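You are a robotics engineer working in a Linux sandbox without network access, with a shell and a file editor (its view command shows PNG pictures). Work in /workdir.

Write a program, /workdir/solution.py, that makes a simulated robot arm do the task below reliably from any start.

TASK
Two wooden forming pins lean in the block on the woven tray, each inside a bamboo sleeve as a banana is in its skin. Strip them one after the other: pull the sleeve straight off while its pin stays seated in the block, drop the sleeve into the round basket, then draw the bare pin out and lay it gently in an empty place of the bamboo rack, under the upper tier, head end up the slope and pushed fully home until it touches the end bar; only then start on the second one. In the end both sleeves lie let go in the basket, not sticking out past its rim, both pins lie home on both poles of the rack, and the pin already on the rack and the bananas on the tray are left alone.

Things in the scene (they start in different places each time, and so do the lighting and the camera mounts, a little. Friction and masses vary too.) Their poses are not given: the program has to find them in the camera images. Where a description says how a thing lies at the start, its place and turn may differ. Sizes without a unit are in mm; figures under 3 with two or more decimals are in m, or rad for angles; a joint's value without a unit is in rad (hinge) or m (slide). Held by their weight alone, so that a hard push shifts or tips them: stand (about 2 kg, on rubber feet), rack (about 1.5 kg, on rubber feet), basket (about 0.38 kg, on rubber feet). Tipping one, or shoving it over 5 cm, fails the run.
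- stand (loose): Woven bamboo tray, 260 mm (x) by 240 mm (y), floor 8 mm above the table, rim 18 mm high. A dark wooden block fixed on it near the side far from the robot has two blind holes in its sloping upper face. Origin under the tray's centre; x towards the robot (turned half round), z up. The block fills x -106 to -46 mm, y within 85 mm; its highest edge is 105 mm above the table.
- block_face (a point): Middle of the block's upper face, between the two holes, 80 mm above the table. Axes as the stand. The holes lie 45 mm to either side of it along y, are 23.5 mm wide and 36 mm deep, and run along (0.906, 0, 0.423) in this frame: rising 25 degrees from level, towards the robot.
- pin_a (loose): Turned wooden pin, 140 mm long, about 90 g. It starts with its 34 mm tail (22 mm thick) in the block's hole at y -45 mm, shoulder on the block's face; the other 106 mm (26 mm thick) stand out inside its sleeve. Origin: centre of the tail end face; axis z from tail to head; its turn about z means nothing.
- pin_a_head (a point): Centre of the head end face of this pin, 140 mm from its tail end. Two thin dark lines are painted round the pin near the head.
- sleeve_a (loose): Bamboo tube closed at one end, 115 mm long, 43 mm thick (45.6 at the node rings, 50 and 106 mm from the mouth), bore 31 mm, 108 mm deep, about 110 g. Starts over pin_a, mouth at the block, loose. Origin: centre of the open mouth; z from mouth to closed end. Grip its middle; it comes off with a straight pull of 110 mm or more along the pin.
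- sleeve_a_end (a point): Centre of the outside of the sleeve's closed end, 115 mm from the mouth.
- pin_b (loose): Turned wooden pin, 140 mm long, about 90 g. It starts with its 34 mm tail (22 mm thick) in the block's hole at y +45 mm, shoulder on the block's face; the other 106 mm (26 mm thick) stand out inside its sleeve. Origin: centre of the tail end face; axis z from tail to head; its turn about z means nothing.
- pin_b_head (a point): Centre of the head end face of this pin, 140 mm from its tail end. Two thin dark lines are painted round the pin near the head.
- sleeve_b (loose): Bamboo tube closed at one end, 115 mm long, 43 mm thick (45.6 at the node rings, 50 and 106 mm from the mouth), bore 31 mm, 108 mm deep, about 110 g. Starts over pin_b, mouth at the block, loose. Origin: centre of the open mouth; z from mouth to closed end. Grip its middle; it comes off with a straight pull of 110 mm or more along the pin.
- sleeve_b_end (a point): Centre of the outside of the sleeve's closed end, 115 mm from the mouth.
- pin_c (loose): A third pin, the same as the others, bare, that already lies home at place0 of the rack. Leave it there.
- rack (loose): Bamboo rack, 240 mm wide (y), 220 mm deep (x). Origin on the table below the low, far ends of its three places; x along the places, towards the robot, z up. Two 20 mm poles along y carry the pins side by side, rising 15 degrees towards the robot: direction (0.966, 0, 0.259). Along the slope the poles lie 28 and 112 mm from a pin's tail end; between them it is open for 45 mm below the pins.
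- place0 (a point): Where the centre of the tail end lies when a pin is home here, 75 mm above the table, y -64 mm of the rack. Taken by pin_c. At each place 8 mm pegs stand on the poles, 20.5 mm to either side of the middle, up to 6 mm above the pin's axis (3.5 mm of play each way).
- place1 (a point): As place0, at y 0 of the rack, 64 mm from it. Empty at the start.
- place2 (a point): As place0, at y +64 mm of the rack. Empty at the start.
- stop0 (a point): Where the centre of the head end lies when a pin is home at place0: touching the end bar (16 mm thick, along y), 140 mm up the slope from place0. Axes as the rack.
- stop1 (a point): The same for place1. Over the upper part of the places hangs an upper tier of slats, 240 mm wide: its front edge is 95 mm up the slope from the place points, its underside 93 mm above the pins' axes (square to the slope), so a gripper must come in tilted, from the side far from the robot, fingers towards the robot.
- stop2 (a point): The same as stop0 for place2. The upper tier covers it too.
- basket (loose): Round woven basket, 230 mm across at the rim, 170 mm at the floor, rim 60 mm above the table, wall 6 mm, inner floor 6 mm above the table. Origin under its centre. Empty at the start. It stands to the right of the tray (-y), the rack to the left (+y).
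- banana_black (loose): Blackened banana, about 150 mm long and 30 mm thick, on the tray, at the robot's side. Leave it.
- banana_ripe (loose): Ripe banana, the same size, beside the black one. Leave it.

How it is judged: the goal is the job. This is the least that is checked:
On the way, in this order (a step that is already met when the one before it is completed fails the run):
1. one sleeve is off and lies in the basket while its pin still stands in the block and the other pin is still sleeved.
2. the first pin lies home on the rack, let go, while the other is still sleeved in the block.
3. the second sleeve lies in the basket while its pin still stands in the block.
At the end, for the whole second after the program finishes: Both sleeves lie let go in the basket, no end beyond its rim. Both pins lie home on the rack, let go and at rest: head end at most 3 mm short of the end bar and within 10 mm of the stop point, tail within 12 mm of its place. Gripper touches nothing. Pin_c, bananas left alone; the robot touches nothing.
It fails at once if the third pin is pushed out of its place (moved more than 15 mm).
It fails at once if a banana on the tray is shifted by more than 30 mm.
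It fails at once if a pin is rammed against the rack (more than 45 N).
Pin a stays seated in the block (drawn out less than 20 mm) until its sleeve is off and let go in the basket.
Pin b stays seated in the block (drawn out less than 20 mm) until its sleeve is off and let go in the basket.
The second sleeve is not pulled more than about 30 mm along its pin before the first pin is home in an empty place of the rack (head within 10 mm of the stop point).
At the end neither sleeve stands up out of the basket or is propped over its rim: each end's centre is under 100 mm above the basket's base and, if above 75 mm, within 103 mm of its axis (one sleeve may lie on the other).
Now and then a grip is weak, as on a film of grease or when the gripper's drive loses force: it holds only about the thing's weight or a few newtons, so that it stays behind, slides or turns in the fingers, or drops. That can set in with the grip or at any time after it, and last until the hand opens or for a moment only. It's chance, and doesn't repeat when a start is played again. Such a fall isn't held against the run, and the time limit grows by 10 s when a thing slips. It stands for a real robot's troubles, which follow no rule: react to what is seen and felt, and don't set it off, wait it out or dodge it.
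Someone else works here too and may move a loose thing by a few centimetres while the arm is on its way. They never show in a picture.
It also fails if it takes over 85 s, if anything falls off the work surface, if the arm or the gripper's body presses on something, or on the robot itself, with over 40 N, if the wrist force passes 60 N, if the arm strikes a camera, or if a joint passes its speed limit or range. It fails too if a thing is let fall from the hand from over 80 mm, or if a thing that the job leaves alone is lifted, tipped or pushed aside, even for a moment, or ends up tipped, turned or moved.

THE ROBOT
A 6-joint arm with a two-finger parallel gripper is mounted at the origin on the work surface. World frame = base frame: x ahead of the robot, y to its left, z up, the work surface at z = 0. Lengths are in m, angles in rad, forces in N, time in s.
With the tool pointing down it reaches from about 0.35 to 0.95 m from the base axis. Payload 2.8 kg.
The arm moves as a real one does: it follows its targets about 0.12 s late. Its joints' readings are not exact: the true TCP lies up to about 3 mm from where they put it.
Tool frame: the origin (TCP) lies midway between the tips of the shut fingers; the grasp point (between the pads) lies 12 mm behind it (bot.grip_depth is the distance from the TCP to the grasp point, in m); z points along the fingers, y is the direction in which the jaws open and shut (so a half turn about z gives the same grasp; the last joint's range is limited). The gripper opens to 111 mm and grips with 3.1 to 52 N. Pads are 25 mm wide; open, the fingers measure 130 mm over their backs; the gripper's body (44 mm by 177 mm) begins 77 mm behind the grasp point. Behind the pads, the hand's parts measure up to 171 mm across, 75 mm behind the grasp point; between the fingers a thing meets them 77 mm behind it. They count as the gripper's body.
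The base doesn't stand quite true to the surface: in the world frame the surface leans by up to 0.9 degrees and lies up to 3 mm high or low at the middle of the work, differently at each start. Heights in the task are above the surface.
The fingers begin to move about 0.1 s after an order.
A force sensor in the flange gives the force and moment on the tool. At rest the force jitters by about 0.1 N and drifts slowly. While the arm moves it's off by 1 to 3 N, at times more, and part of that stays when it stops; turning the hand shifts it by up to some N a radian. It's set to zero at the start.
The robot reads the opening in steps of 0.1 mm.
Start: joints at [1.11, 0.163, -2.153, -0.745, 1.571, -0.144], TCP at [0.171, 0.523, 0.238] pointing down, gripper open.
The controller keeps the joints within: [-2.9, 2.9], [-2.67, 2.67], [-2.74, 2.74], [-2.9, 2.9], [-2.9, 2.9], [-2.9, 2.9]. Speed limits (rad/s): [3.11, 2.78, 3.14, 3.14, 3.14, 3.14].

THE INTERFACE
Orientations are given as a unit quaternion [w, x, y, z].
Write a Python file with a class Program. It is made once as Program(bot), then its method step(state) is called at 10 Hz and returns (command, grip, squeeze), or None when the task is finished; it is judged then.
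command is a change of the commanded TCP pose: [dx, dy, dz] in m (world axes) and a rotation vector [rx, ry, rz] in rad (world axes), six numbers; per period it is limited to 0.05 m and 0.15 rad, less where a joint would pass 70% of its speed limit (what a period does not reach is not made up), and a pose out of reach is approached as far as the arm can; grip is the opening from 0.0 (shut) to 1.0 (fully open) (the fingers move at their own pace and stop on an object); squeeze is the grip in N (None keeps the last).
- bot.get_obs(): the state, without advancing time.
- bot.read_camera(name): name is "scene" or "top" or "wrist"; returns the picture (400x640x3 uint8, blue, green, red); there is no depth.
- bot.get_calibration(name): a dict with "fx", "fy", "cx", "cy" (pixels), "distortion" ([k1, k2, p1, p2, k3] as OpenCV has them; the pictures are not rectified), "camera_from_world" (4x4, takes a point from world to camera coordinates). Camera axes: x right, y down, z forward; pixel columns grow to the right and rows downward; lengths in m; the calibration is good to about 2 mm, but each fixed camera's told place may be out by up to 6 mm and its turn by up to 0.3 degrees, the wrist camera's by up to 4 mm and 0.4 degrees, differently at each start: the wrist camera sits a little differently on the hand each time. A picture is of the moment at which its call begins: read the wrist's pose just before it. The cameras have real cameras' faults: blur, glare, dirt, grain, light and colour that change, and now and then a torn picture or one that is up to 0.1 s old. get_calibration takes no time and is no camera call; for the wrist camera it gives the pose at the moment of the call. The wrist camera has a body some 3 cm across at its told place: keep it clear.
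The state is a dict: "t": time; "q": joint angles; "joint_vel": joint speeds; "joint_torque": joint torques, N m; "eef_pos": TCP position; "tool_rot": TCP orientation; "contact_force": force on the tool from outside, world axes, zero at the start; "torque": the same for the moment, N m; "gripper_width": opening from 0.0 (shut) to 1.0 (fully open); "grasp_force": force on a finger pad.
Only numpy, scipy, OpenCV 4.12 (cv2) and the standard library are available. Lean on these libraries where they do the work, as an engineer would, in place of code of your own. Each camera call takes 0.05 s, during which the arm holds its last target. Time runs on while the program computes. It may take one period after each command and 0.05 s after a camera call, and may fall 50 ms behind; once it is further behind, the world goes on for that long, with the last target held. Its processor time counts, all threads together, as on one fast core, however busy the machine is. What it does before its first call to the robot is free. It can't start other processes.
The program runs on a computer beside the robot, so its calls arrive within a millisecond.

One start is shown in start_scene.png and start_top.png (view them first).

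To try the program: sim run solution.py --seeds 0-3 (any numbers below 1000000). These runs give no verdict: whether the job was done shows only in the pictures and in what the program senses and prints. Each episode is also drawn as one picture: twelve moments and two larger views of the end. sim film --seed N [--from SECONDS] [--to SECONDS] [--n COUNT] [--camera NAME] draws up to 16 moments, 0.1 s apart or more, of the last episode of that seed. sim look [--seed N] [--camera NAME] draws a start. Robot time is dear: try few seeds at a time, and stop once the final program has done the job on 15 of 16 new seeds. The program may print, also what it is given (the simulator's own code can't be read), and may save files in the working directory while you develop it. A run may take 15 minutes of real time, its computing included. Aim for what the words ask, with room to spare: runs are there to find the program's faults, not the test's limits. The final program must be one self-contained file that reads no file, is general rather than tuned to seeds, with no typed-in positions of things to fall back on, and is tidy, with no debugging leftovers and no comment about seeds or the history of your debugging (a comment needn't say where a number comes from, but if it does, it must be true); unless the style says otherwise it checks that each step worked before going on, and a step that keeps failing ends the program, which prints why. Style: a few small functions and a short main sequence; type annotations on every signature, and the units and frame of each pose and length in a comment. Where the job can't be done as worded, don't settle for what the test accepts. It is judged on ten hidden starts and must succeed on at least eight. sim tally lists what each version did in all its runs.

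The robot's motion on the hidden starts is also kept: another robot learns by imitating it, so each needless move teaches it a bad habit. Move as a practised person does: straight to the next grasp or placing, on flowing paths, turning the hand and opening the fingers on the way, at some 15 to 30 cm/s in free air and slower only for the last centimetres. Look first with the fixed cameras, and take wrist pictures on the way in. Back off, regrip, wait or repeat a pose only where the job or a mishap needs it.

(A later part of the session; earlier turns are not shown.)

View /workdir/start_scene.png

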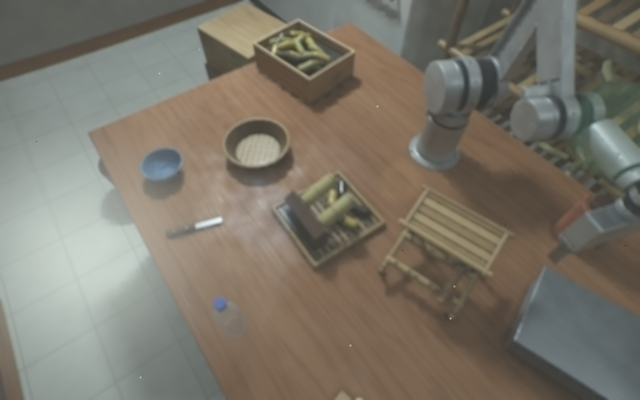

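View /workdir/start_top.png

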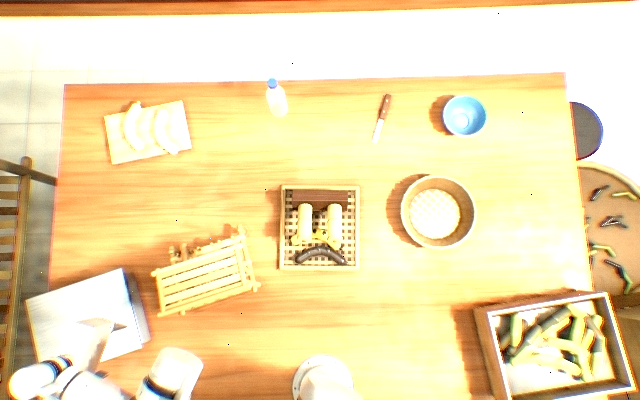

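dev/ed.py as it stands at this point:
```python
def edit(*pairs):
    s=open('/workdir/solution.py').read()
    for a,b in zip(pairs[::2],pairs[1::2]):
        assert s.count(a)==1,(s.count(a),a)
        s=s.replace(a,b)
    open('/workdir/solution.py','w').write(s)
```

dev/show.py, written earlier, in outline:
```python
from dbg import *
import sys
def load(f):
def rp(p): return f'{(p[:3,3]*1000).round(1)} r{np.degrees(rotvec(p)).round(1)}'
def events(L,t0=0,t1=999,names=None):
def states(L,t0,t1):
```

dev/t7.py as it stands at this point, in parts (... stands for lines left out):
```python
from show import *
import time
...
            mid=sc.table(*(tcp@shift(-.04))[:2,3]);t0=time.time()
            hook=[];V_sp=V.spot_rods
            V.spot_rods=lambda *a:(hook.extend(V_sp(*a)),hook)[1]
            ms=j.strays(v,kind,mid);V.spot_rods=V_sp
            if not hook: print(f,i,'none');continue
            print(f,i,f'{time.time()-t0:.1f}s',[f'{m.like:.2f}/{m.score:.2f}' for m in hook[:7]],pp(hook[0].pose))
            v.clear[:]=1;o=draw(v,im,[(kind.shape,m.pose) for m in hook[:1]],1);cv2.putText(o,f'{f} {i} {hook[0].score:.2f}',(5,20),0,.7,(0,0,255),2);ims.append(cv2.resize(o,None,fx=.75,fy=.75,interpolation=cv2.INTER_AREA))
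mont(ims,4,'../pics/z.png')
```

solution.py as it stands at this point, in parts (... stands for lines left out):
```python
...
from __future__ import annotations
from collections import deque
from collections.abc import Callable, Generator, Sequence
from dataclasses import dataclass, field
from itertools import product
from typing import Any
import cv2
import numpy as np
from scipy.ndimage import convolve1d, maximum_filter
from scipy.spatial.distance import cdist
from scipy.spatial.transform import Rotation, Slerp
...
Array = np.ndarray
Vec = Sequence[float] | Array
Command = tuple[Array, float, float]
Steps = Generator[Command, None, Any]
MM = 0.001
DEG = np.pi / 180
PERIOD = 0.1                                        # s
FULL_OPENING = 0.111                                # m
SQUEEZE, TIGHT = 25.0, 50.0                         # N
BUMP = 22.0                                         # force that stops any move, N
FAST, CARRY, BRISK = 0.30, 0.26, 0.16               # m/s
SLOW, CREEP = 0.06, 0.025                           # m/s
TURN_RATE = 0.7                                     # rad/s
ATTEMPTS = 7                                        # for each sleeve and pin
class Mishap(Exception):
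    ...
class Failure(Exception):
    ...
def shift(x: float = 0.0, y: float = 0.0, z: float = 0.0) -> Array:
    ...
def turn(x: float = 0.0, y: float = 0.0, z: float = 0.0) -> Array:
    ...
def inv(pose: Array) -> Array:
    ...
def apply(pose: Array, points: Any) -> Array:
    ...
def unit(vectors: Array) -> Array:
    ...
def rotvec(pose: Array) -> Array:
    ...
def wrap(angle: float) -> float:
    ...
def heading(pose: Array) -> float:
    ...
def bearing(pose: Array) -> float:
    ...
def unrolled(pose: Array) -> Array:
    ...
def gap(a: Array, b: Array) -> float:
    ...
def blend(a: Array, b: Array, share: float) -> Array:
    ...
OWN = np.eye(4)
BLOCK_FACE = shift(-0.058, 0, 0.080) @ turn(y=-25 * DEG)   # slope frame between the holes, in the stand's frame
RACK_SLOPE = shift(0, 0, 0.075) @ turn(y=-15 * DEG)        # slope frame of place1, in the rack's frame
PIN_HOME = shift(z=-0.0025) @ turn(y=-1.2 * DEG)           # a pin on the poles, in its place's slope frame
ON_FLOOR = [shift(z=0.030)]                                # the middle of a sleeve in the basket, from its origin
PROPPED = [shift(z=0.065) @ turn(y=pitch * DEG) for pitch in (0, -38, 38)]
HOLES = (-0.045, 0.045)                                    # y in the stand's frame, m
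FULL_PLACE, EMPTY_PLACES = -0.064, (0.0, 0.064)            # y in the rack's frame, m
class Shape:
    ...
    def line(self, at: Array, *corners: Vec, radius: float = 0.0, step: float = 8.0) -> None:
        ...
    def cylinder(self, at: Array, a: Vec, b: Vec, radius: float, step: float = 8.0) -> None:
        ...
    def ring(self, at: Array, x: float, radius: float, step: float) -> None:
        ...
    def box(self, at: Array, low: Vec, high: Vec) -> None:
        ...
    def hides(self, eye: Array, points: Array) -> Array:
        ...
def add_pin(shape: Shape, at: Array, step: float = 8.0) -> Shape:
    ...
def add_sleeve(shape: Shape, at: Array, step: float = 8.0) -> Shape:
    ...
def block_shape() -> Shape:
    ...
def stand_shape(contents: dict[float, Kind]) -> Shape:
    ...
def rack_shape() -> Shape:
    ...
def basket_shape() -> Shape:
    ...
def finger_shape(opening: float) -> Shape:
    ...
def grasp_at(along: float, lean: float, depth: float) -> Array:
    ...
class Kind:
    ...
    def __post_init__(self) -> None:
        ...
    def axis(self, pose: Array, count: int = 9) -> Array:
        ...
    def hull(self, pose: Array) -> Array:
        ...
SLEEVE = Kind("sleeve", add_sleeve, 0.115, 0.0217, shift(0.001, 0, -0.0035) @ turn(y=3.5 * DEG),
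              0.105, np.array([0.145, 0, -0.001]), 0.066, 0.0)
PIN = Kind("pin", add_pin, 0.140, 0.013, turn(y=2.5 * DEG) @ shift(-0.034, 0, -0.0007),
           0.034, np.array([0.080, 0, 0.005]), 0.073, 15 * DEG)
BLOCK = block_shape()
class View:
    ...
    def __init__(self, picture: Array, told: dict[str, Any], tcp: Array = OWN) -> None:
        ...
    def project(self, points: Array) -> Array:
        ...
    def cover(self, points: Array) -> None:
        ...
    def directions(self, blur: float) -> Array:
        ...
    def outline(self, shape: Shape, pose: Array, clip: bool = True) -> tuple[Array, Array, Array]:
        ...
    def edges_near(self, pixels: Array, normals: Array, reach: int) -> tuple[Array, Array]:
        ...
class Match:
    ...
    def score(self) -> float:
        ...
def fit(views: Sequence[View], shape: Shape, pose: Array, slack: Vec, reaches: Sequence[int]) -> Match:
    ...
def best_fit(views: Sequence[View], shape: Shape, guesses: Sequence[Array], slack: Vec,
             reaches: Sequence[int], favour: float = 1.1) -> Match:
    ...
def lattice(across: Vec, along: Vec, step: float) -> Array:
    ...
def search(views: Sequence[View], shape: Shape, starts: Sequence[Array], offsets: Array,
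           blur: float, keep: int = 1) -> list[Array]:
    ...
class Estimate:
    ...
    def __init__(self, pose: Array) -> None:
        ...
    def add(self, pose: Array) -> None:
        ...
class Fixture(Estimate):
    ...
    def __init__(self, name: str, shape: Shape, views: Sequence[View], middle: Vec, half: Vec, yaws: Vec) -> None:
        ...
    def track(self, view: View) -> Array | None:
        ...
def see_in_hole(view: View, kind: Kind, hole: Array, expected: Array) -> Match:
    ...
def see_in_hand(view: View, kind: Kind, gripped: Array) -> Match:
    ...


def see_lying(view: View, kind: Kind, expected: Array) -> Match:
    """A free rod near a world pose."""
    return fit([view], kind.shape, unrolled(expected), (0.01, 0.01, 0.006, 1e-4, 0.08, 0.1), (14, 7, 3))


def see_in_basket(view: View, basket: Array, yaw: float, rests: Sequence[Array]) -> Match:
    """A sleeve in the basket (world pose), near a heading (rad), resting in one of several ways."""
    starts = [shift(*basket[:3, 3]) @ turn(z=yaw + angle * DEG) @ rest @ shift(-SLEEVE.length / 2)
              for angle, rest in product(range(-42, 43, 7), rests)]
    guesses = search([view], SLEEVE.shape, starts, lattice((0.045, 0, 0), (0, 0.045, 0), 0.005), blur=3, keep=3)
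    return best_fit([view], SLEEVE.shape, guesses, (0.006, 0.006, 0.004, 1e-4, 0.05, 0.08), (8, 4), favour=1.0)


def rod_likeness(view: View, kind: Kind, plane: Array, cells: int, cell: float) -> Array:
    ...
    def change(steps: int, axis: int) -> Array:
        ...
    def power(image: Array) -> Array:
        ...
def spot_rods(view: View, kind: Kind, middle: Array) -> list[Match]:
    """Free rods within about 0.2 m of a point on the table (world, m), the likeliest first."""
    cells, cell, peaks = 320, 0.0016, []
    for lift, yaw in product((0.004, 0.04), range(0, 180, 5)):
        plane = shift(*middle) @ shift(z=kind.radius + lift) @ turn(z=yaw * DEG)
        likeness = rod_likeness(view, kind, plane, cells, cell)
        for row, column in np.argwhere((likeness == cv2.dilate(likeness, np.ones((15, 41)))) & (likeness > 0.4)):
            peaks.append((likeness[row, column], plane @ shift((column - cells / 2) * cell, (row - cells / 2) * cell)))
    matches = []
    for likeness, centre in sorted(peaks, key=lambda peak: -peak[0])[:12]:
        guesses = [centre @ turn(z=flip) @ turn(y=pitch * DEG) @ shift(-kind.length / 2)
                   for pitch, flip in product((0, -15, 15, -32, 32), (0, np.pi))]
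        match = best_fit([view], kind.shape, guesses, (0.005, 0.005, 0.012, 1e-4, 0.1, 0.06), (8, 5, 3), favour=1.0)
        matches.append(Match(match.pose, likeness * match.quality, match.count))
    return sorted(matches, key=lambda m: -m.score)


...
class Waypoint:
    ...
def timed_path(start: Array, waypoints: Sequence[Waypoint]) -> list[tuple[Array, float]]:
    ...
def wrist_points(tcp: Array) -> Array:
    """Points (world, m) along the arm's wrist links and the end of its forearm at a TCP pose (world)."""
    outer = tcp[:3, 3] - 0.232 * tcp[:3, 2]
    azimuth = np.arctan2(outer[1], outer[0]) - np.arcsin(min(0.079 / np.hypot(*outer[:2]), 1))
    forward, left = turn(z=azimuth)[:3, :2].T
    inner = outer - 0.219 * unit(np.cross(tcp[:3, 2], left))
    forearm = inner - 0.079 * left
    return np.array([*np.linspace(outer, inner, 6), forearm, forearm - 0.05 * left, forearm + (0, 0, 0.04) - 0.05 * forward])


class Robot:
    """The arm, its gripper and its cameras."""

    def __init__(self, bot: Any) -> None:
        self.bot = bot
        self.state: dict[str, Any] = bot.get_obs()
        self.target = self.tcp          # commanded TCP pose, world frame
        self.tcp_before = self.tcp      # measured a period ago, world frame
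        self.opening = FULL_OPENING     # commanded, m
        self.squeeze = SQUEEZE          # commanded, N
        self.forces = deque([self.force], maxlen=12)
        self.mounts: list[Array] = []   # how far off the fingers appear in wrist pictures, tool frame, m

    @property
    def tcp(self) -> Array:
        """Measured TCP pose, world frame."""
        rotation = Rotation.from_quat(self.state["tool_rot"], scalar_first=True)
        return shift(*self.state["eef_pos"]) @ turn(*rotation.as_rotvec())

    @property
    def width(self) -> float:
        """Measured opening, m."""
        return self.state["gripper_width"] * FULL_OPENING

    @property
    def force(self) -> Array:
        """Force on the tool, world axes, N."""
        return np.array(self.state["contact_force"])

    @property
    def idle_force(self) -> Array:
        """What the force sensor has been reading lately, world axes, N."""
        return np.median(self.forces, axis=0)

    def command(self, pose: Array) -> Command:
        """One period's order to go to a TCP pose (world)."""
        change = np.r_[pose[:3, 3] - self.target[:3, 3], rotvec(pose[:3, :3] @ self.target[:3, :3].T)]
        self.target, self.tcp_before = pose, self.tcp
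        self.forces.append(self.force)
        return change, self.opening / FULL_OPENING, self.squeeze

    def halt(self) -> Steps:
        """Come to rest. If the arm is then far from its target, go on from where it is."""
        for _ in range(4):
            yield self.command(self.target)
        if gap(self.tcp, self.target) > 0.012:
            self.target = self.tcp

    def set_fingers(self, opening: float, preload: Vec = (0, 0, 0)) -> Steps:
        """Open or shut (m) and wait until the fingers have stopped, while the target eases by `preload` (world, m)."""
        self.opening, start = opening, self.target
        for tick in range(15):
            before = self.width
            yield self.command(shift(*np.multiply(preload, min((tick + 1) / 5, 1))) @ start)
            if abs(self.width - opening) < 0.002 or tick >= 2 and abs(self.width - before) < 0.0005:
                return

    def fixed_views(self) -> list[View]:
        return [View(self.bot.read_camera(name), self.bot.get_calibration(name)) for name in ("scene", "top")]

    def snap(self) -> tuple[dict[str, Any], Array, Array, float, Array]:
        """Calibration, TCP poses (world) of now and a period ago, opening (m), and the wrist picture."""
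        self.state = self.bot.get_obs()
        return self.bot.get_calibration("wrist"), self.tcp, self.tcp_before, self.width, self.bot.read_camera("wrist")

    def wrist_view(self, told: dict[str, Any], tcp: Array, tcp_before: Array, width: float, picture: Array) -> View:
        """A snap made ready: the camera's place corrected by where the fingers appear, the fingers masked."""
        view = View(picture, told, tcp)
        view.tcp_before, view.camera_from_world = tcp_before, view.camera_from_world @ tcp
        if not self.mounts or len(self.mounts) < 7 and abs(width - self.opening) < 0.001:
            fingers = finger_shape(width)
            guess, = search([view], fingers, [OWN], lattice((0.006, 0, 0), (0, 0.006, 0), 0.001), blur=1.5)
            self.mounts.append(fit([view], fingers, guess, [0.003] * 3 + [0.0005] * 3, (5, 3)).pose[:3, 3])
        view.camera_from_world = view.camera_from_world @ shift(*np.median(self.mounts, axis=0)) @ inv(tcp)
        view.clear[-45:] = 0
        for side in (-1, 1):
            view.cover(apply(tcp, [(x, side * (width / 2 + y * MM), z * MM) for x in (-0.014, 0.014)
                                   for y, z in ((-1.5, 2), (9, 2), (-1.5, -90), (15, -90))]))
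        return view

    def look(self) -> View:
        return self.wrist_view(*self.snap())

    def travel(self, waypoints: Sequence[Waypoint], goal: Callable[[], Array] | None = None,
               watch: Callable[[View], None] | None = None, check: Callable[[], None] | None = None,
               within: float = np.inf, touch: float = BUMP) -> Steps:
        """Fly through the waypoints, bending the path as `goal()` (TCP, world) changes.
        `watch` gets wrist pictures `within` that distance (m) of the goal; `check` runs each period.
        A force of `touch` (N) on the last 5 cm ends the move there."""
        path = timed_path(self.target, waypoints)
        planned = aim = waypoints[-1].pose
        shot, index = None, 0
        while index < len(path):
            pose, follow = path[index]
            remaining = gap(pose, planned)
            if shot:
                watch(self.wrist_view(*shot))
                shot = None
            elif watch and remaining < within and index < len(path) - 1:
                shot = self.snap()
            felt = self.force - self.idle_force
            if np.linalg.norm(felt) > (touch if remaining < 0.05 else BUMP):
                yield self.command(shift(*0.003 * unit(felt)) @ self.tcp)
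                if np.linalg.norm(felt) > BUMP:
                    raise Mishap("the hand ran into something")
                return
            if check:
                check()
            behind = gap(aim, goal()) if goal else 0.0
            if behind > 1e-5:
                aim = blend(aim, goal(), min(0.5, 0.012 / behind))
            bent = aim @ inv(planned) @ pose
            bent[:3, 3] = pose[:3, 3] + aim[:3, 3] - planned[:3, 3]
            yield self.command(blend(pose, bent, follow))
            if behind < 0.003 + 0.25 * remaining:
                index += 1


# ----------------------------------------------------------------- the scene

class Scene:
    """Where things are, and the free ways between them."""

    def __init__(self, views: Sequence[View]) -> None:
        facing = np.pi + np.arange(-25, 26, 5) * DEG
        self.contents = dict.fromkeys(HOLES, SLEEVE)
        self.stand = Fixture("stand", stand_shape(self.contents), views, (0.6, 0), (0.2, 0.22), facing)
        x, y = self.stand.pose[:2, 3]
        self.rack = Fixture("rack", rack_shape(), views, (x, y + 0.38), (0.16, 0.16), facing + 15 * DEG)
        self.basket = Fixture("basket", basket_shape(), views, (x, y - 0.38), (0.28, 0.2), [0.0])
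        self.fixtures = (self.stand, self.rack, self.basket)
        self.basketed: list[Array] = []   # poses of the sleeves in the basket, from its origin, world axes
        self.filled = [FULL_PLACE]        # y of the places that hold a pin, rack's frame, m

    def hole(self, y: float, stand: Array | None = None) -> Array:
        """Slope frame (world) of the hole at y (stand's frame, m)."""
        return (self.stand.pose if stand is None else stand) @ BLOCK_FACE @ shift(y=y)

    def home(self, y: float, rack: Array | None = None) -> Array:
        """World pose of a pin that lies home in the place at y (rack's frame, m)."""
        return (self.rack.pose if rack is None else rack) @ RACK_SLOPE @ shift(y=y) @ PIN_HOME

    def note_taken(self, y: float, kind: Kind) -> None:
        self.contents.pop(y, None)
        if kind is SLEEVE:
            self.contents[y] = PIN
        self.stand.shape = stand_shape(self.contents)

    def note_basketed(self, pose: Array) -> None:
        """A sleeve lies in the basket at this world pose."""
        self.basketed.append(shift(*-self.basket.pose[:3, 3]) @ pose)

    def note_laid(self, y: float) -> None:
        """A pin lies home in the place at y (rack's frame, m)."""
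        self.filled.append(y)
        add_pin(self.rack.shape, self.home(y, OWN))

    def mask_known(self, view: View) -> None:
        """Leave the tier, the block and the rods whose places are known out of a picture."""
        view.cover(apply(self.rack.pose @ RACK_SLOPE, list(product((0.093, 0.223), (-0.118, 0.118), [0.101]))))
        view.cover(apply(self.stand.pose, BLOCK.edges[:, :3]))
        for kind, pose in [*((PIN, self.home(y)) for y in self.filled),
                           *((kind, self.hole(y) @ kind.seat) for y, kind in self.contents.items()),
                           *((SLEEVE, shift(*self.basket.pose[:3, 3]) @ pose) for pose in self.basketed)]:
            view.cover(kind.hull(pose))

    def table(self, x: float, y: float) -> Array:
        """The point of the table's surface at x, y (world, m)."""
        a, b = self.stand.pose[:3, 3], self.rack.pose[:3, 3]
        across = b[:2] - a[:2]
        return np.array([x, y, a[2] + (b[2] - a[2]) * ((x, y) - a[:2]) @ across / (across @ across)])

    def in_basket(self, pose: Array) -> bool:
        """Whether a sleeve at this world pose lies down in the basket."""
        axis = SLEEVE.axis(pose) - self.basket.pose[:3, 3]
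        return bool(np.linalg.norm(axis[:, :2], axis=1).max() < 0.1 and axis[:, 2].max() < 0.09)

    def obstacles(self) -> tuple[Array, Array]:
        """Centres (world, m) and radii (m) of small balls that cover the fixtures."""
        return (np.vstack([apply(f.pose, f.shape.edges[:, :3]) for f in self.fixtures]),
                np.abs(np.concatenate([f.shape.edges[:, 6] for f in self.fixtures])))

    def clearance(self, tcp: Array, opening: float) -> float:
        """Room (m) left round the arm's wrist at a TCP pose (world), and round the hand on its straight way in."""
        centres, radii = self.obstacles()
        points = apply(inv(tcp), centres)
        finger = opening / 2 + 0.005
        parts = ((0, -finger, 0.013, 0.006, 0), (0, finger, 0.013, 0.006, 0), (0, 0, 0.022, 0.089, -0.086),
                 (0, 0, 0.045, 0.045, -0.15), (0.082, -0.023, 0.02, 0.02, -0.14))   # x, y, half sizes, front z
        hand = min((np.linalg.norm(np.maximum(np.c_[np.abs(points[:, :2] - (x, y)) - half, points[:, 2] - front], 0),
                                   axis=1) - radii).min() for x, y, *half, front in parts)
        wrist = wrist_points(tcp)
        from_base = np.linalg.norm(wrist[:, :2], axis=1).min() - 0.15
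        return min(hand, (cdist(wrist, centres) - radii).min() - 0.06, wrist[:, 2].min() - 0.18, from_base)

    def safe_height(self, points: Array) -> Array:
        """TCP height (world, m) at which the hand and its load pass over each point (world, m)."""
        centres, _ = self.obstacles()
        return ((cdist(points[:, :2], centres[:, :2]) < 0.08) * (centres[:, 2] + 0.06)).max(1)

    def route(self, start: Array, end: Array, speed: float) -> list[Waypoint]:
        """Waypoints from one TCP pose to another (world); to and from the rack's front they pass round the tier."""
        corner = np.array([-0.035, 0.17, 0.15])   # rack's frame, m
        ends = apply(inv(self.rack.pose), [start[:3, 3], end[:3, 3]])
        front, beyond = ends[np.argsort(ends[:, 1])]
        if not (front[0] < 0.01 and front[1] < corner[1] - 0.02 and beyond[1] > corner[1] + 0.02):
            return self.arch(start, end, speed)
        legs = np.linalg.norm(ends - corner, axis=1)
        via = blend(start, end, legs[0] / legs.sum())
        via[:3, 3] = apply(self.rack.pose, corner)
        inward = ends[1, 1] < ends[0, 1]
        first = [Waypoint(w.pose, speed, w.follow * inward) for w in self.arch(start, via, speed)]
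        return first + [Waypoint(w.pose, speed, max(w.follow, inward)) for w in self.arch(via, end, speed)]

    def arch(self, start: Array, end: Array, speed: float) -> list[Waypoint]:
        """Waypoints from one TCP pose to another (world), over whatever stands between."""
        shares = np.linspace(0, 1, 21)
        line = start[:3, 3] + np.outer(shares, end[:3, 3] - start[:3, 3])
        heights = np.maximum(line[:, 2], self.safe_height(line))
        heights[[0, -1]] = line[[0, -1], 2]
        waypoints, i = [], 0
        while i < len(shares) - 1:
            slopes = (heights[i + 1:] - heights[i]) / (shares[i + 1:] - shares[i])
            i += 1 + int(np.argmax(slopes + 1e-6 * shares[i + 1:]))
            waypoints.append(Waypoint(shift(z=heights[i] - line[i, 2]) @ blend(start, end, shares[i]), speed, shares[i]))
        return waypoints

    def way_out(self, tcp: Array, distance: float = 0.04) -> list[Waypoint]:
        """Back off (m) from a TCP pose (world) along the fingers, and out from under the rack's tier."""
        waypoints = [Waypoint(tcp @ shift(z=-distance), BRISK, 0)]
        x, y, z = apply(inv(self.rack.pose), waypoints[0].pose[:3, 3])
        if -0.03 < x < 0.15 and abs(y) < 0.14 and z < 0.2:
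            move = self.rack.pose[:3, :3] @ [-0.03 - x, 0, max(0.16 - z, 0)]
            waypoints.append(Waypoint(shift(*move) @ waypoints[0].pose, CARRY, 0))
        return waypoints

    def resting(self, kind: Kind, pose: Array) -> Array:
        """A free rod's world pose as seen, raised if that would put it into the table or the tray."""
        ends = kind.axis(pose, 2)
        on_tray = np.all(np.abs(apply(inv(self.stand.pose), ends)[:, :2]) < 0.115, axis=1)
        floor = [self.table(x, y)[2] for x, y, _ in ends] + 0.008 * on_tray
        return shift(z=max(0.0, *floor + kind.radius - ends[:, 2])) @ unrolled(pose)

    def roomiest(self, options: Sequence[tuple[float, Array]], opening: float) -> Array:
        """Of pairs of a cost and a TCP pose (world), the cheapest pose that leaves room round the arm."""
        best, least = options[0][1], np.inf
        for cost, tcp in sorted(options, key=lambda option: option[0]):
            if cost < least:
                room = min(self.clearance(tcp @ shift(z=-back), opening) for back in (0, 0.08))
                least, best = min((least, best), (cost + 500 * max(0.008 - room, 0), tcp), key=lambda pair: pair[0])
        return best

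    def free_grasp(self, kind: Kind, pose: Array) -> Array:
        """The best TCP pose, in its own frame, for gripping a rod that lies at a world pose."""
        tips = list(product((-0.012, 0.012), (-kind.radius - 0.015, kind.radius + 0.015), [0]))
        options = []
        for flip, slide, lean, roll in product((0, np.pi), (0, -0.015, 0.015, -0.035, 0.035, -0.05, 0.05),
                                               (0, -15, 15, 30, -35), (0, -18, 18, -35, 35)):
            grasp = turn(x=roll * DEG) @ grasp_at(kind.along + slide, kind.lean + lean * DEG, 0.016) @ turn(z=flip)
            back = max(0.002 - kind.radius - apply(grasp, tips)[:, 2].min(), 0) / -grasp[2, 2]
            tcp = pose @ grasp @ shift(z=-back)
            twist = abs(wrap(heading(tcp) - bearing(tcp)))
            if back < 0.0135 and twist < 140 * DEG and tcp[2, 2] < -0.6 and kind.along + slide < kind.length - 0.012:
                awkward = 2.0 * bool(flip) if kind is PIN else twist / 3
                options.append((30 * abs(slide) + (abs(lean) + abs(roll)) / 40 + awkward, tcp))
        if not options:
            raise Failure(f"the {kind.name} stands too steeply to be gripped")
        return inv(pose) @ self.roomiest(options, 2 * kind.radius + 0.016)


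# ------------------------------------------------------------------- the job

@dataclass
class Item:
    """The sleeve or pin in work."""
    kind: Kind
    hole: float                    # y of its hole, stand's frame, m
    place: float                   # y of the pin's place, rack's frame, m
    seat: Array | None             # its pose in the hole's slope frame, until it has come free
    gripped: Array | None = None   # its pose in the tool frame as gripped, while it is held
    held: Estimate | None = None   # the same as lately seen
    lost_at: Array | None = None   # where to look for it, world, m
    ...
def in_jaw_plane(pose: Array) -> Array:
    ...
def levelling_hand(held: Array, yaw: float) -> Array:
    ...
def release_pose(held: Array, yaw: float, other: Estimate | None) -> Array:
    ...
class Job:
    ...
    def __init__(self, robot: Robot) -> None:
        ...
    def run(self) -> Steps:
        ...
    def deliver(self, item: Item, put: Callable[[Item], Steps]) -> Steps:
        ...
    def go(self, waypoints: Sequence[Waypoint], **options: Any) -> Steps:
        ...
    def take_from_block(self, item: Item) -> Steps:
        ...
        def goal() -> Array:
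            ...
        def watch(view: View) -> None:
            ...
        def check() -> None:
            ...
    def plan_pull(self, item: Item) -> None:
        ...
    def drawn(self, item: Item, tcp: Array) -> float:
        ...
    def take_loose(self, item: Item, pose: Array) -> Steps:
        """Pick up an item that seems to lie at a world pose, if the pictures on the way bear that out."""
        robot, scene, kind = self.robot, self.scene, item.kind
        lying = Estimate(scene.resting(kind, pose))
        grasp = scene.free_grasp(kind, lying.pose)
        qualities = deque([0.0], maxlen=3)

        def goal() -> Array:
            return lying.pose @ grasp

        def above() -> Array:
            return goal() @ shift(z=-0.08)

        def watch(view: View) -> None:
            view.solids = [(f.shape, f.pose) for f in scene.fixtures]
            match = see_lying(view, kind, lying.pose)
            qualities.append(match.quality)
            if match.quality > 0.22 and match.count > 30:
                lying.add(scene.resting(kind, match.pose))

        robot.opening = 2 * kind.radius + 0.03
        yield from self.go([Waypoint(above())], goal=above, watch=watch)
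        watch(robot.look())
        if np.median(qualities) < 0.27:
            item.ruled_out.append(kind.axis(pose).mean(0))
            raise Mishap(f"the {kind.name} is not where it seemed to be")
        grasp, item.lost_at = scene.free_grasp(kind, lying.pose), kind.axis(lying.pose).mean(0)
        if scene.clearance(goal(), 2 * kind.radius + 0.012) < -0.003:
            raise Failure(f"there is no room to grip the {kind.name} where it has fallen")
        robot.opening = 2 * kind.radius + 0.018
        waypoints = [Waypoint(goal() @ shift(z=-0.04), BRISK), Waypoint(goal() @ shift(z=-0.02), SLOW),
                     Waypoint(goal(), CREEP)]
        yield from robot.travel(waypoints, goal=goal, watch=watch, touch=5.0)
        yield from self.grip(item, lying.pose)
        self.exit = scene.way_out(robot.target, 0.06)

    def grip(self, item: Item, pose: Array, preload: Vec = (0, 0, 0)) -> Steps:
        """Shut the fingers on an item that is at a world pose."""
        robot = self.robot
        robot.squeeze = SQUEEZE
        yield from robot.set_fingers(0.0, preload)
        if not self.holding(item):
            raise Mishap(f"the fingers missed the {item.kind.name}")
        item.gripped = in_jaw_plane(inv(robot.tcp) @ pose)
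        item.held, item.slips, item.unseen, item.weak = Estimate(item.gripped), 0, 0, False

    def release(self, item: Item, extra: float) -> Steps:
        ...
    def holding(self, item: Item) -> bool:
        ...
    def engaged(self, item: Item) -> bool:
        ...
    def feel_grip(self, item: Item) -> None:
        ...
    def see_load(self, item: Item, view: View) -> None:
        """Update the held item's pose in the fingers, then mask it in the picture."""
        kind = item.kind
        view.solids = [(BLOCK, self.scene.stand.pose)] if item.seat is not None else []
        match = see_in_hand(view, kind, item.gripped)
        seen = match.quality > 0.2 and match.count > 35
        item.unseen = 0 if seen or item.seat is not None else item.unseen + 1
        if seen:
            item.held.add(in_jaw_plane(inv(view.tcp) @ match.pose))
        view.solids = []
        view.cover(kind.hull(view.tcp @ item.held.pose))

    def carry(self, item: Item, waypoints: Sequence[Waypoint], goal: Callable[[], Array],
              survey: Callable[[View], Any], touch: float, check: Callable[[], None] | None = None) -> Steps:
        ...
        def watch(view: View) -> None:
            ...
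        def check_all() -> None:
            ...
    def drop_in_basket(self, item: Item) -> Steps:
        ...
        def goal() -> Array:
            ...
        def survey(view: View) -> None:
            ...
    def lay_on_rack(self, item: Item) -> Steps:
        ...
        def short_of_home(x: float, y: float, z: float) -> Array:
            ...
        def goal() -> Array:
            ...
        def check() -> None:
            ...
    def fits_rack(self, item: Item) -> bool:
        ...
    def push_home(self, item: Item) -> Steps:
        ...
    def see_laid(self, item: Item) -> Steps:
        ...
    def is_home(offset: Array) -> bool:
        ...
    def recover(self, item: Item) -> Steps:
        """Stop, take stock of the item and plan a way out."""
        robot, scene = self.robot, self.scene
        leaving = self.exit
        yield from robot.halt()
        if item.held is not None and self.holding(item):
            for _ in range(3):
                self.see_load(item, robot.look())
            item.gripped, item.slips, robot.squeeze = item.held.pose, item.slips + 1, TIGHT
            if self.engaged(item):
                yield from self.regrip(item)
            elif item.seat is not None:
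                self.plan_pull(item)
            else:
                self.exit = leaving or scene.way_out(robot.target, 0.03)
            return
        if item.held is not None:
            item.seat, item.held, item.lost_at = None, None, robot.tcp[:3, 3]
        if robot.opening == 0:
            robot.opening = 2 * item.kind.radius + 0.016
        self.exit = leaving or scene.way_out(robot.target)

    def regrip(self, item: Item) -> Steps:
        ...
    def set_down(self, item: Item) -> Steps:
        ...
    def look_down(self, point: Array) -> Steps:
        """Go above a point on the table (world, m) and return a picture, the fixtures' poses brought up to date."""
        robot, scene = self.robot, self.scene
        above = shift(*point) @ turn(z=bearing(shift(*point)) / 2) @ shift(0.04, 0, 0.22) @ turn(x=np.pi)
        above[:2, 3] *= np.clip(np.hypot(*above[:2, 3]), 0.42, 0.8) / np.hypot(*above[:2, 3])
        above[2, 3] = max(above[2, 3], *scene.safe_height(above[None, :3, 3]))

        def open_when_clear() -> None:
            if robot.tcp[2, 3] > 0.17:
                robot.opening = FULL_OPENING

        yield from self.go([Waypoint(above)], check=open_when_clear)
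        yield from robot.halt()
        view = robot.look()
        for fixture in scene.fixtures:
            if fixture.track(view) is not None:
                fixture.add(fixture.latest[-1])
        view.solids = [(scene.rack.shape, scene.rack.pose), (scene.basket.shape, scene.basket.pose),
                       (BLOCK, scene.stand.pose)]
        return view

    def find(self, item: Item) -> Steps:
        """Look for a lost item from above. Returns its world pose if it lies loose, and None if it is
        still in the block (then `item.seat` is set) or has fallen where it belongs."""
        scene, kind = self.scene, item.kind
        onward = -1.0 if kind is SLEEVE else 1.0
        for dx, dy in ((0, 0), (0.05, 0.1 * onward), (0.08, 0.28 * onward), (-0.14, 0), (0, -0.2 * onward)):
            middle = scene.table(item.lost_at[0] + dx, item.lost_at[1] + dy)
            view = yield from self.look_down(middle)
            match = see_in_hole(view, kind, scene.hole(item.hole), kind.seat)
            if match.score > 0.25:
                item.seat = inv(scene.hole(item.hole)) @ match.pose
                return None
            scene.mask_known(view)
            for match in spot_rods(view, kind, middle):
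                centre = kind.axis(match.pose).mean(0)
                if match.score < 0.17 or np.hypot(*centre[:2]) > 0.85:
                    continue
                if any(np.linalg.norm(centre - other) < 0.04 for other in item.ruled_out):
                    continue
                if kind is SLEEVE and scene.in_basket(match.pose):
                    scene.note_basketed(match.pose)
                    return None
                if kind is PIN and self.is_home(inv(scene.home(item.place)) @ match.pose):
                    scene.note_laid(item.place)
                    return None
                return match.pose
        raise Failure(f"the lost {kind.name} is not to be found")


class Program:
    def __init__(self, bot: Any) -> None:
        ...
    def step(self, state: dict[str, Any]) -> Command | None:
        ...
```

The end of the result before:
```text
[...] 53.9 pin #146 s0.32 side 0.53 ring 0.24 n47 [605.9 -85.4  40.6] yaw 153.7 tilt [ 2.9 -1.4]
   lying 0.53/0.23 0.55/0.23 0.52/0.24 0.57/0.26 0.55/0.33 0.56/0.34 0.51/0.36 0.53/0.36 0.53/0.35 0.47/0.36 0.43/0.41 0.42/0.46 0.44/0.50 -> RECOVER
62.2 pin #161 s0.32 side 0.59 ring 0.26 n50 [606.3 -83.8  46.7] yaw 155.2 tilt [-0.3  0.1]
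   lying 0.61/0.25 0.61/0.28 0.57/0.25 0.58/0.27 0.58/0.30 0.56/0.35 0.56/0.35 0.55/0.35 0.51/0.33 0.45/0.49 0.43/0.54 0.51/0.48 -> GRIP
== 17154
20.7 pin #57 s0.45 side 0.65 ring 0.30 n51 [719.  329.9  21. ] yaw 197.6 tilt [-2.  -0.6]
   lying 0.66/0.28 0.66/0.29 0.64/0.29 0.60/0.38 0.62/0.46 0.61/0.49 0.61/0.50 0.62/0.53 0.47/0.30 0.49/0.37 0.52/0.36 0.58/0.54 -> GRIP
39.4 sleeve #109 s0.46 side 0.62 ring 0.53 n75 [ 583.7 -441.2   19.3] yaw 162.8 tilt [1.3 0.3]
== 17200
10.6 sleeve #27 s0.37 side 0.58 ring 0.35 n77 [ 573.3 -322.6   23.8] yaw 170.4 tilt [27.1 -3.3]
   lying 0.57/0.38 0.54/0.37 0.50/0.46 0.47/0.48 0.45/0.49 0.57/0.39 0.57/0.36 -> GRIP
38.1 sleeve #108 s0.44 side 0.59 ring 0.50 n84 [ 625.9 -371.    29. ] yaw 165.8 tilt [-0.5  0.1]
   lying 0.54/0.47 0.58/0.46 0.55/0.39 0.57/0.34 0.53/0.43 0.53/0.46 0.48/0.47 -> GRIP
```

```bash
cd /workdir/dev && cat > e25.py <<'E'
from ed import edit
edit('''def see_in_basket(''','''def ring_strength(view: View, kind: Kind, pose: Array) -> float:
    """How well (0 to 1) the ends and rings of a rod at a world pose show; wood grain and rails have none."""
    _, pixels, normals = view.outline(kind.shape, pose)
    tail, head = view.project(apply(view.camera_from_world, kind.axis(pose, 2)))
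    across = np.abs(normals @ unit(head - tail)) > 0.7
    if across.sum() < 12:
        return 0.0
    offsets, strength = view.edges_near(pixels[across], normals[across], 3)
    return float((strength * np.exp(-0.5 * offsets ** 2)).max(1).mean())


def see_in_basket(''',
'''        match = best_fit([view], kind.shape, guesses, (0.005, 0.005, 0.012, 1e-4, 0.1, 0.06), (8, 5, 3), favour=1.0)
        matches.append(Match(match.pose, likeness * match.quality, match.count))
''','''        for guess in guesses:
            match = fit([view], kind.shape, guess, (0.005, 0.005, 0.012, 1e-4, 0.1, 0.06), (8, 5, 3))
            quality = likeness * np.sqrt(match.quality * ring_strength(view, kind, match.pose))
            matches.append(Match(match.pose, quality, match.count))
''',
"        qualities = deque([0.0], maxlen=3)\n","        rings = deque([0.0], maxlen=4)\n",
"            qualities.append(match.quality)\n","            rings.append(ring_strength(view, kind, match.pose))\n",
"if np.median(qualities) < 0.27:","if np.median(rings) < 0.18:",
"if match.score < 0.17 or np.hypot(*centre[:2]) > 0.85:","if match.score < 0.17 or np.hypot(*centre[:2]) > 0.83:",
"0.42, 0.8) /","0.42, 0.72) /",
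"((0, 0), (0.05, 0.1 * onward), (0.08, 0.28 * onward), (-0.14, 0), (0, -0.2 * onward))","((0, 0), (-0.12, 0), (0.05, 0.15 * onward), (0.08, 0.35 * onward), (0.05, -0.15 * onward))",
'''            item.held.add(in_jaw_plane(inv(view.tcp) @ match.pose))
''','''            item.held.add(in_jaw_plane(inv(view.tcp) @ match.pose))
        if match.quality > 0.24:
            item.last_seen = view.tcp[:3, 3]
''',
"            item.seat, item.held, item.lost_at = None, None, robot.tcp[:3, 3]\n","            item.seat, item.held = None, None\n",
'''        item.held, item.slips, item.unseen, item.weak = Estimate(item.gripped), 0, 0, False
''','''        item.held, item.last_seen = Estimate(item.gripped), robot.tcp[:3, 3]
        item.slips, item.unseen, item.weak = 0, 0, False
''',
"    lost_at: Array | None = None   # where to look for it, world, m","    last_seen: Array | None = None   # where to look for it if it is lost, world, m",
)
s=open('/workdir/solution.py').read().replace('lost_at','last_seen');open('/workdir/solution.py','w').write(s)
E
python3 e25.py; cat > t7.py <<'E'
from show import *
import time
def getview(L,i,a):
    _,s,c,b=L['pics'][i];tcp=toolpose(s);im=cv2.imdecode(b,1);v=View(im,c,tcp)
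    v.camera_from_world=a['cam'];v.clear[-45:]=0;w=s['gripper_width']*.111
    for side in(-1,1): v.cover(apply(tcp,[(x,side*(w/2+y*MM),z*MM) for x in(-.014,.014) for y,z in((-1.5,2),(9,2),(-1.5,-90),(15,-90))]))
    return v,im
def scene(P,laid,kind):
    sc=Scene.__new__(Scene);sc.contents={} if laid else {.045:SLEEVE}
    if kind is SLEEVE: sc.contents[HOLES[min(laid,1)]]=PIN
    for k,sh in(('stand',stand_shape(sc.contents)),('rack',rack_shape()),('basket',basket_shape())):
        x=Fixture.__new__(Fixture);x.pose=P[k];x.shape=sh;setattr(sc,k,x)
    sc.fixtures=(sc.stand,sc.rack,sc.basket);sc.basketed=[];sc.filled=[-.064]
    if laid: sc.note_laid(0)
    return sc
if __name__=='__main__':
  ims=[]
  for f in sys.argv[1:]:
    f,*want=f.split(':');L=load(f);P={};done=set();laid=0
    for t,n,i,a in L['ev']:
        if n in('stand','rack','basket') and (n not in P or a['q']>.25 and a['n']>60): P[n]=a['pose']
        if n=='FIND': kind=PIN if a[0]=='pin' else SLEEVE
        if n=='laid': laid+=1
        if n=='_rods' and i not in done and (str(i) in want or not want and len(done)<2):
            done.add(i);v,im=getview(L,i,a);sc=scene(P,laid,kind)
            v.solids=[(x.shape,x.pose) for x in sc.fixtures if x is not sc.stand]+[(BLOCK,sc.stand.pose)];sc.mask_known(v)
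            t0=time.time();ms=spot_rods(v,kind,sc.table(*(v.tcp@shift(-.04))[:2,3]))
            if not ms: print(f,i,'none');continue
            m=ms[0];o=''
            try:
                p=sc.resting(kind,m.pose);g=sc.free_grasp(kind,p);o=f'grasp {rp(inv(kind.grasp)@g)} room {sc.clearance(p@g,2*kind.radius+.012)*1000:.0f}'
            except Failure as e: o=str(e)
            print(f,i,f'{time.time()-t0:.1f}s {m.score:.2f}',pp(m.pose),o)
            v.clear[:]=1;o=draw(v,im,[(kind.shape,m.pose)],1);cv2.putText(o,f'{f} {i} {m.score:.2f}',(5,20),0,.7,(0,0,255),2);ims.append(cv2.resize(o,None,fx=.75,fy=.75,interpolation=cv2.INTER_AREA))
  mont(ims,4,'../pics/z.png')
E
python3 t7.py 19350_4960:27:81:96 19350_4962:53:77 19350_4965:22:25:80 18183_7648 18184_7647 18183_7651 17436_10511 17436_10512 17436_10515 17436_10516:55:72:146:161 17154 17200
```

View /workdir/pics/z.png

```text
19350_4960 27 2.4s 0.19 [ 455.9 -478.2   46. ] yaw 272.6 tilt [-0.  17.3] grasp [-0.  0.  0.] r[ -0.  -0. 180.] room 36
19350_4960 81 1.9s 0.09 [ 228.4 -462.    61.5] yaw 279.8 tilt [-0.4  2.5] grasp [ 0. -0.  0.] r[  0.   0. 180.] room 90
19350_4960 96 2.6s 0.07 [ 389.4 -211.5   90.7] yaw 356.1 tilt [29.2 -2.6] grasp [ 13.5  -1.8 -10.6] r[-22.9 -27.6 174. ] room 8
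19350_4962 53 2.3s 0.18 [779.9  34.4  65.2] yaw 90.9 tilt [-0.  16.1] grasp [ 0.  -0.  -7.8] r[0. 0. 0.] room 43
19350_4962 77 2.0s 0.20 [763.2 423.2  23.5] yaw 11.0 tilt [8.5 1.4] grasp [ 0.   0.  -7.8] r[ -0.  -0. 180.] room 23
19350_4965 22 2.6s 0.16 [570.  165.8  78.7] yaw 270.8 tilt [  0.  -18.9] grasp [ 0.  0. -0.] r[ 0. -0.  0.] room 24
19350_4965 25 2.4s 0.24 [275.4 -14.1  12.7] yaw 350.4 tilt [ 0.3 -0. ] grasp [ 9.   0.  -3.2] r[ 54.1   0.  171.7] room 20
19350_4965 80 3.0s 0.26 [654.8  56.5  24.8] yaw 181.1 tilt [ 2.2 -0. ] grasp [ 0.  -0.  -7.8] r[-0. -0. -0.] room -3
18183_7648 119 2.1s 0.23 [659.7 287.8  11.8] yaw 201.9 tilt [-0.8 -0.3] grasp [-0.  -0.  -7.8] r[ 0. -0. -0.] room 9
18184_7647 125 2.0s 0.22 [742.  288.8   6.8] yaw 200.1 tilt [0.4 0.1] grasp [ 0.  -0.  -7.8] r[ 0. -0. -0.] room 27
18183_7651 112 2.5s 0.21 [651.7 359.9   4.8] yaw 201.8 tilt [1.  0.3] grasp [-0.   0.  -7.8] r[ 0. -0.  0.] room 14
17436_10511 65 2.1s 0.14 [579.6 286.9  -6.5] yaw 182.1 tilt [28.5  2.5] grasp [-0.   0.  -7.8] r[-0.  0.  0.] room 16
17436_10511 66 2.5s 0.08 [493.7 279.4  -1.6] yaw 90.0 tilt [ -0.  -18.8] grasp [-44.1   0.    3. ] r[-0. 35.  0.] room -13
17436_10512 51 2.1s 0.28 [593.  224.    5.3] yaw 198.9 tilt [0.8 0.3] grasp [ 48.3   0.  -20.8] r[ 0. -0.  0.] room 0
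17436_10512 52 2.4s 0.26 [593.  224.    5.7] yaw 198.8 tilt [0.9 0.4] grasp [ 48.3  -0.  -20.8] r[-0.  0. -0.] room -0
17436_10515 48 2.4s 0.24 [620.9 101.1  12.1] yaw 177.9 tilt [-0.3 -0. ] grasp [ 48.3   0.  -20.8] r[ 0.  0. -0.] room -2
17436_10515 54 2.3s 0.24 [620.2 100.8  10.8] yaw 178.1 tilt [-0.3  0. ] grasp [ 48.3   0.  -20.8] r[ 0.  0. -0.] room -1
17436_10516 55 2.3s 0.28 [719.3 230.2  12.7] yaw 186.5 tilt [-1.2 -0.2] grasp [ -1.5   0.  -10.4] r[ -0. -15.   0.] room 35
17436_10516 72 2.2s 0.15 [694.   84.7  70.3] yaw 92.4 tilt [0.1 9.5] grasp [ 0.   0.  -7.8] r[ 0. -0. -0.] room 12
17436_10516 146 2.1s 0.20 [607.  -83.6  45.3] yaw 154.8 tilt [ 0.7 -0.3] grasp [ 0.  -0.  -7.8] r[ 0. -0. -0.] room 43
17436_10516 161 2.2s 0.21 [606.5 -83.5  48.5] yaw 155.2 tilt [-0.5  0.2] grasp [ 0.   0.  -7.8] r[-0.  0.  0.] room 46
17154 57 2.1s 0.23 [718.7 328.5  16.2] yaw 197.4 tilt [-1.1 -0.4] grasp [ -1.5  -0.  -10.4] r[  0. -15.  -0.] room 34
17154 109 2.2s 0.31 [ 583.5 -441.3   18.7] yaw 162.7 tilt [ 1.4 -0.5] grasp [ 0.   2.7 -7.6] r[-18.   0.   0.] room 22
17200 27 1.9s 0.21 [ 476.2 -306.    85.2] yaw 350.2 tilt [30.6 -5.4] grasp [0. 0. 0.] r[ -0.   0. 180.] room 29
17200 108 2.0s 0.29 [ 625.9 -371.1   28.7] yaw 165.8 tilt [-0.4  0.1] grasp [-0. -0. -0.] r[-0.  0. -0.] room 11
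```

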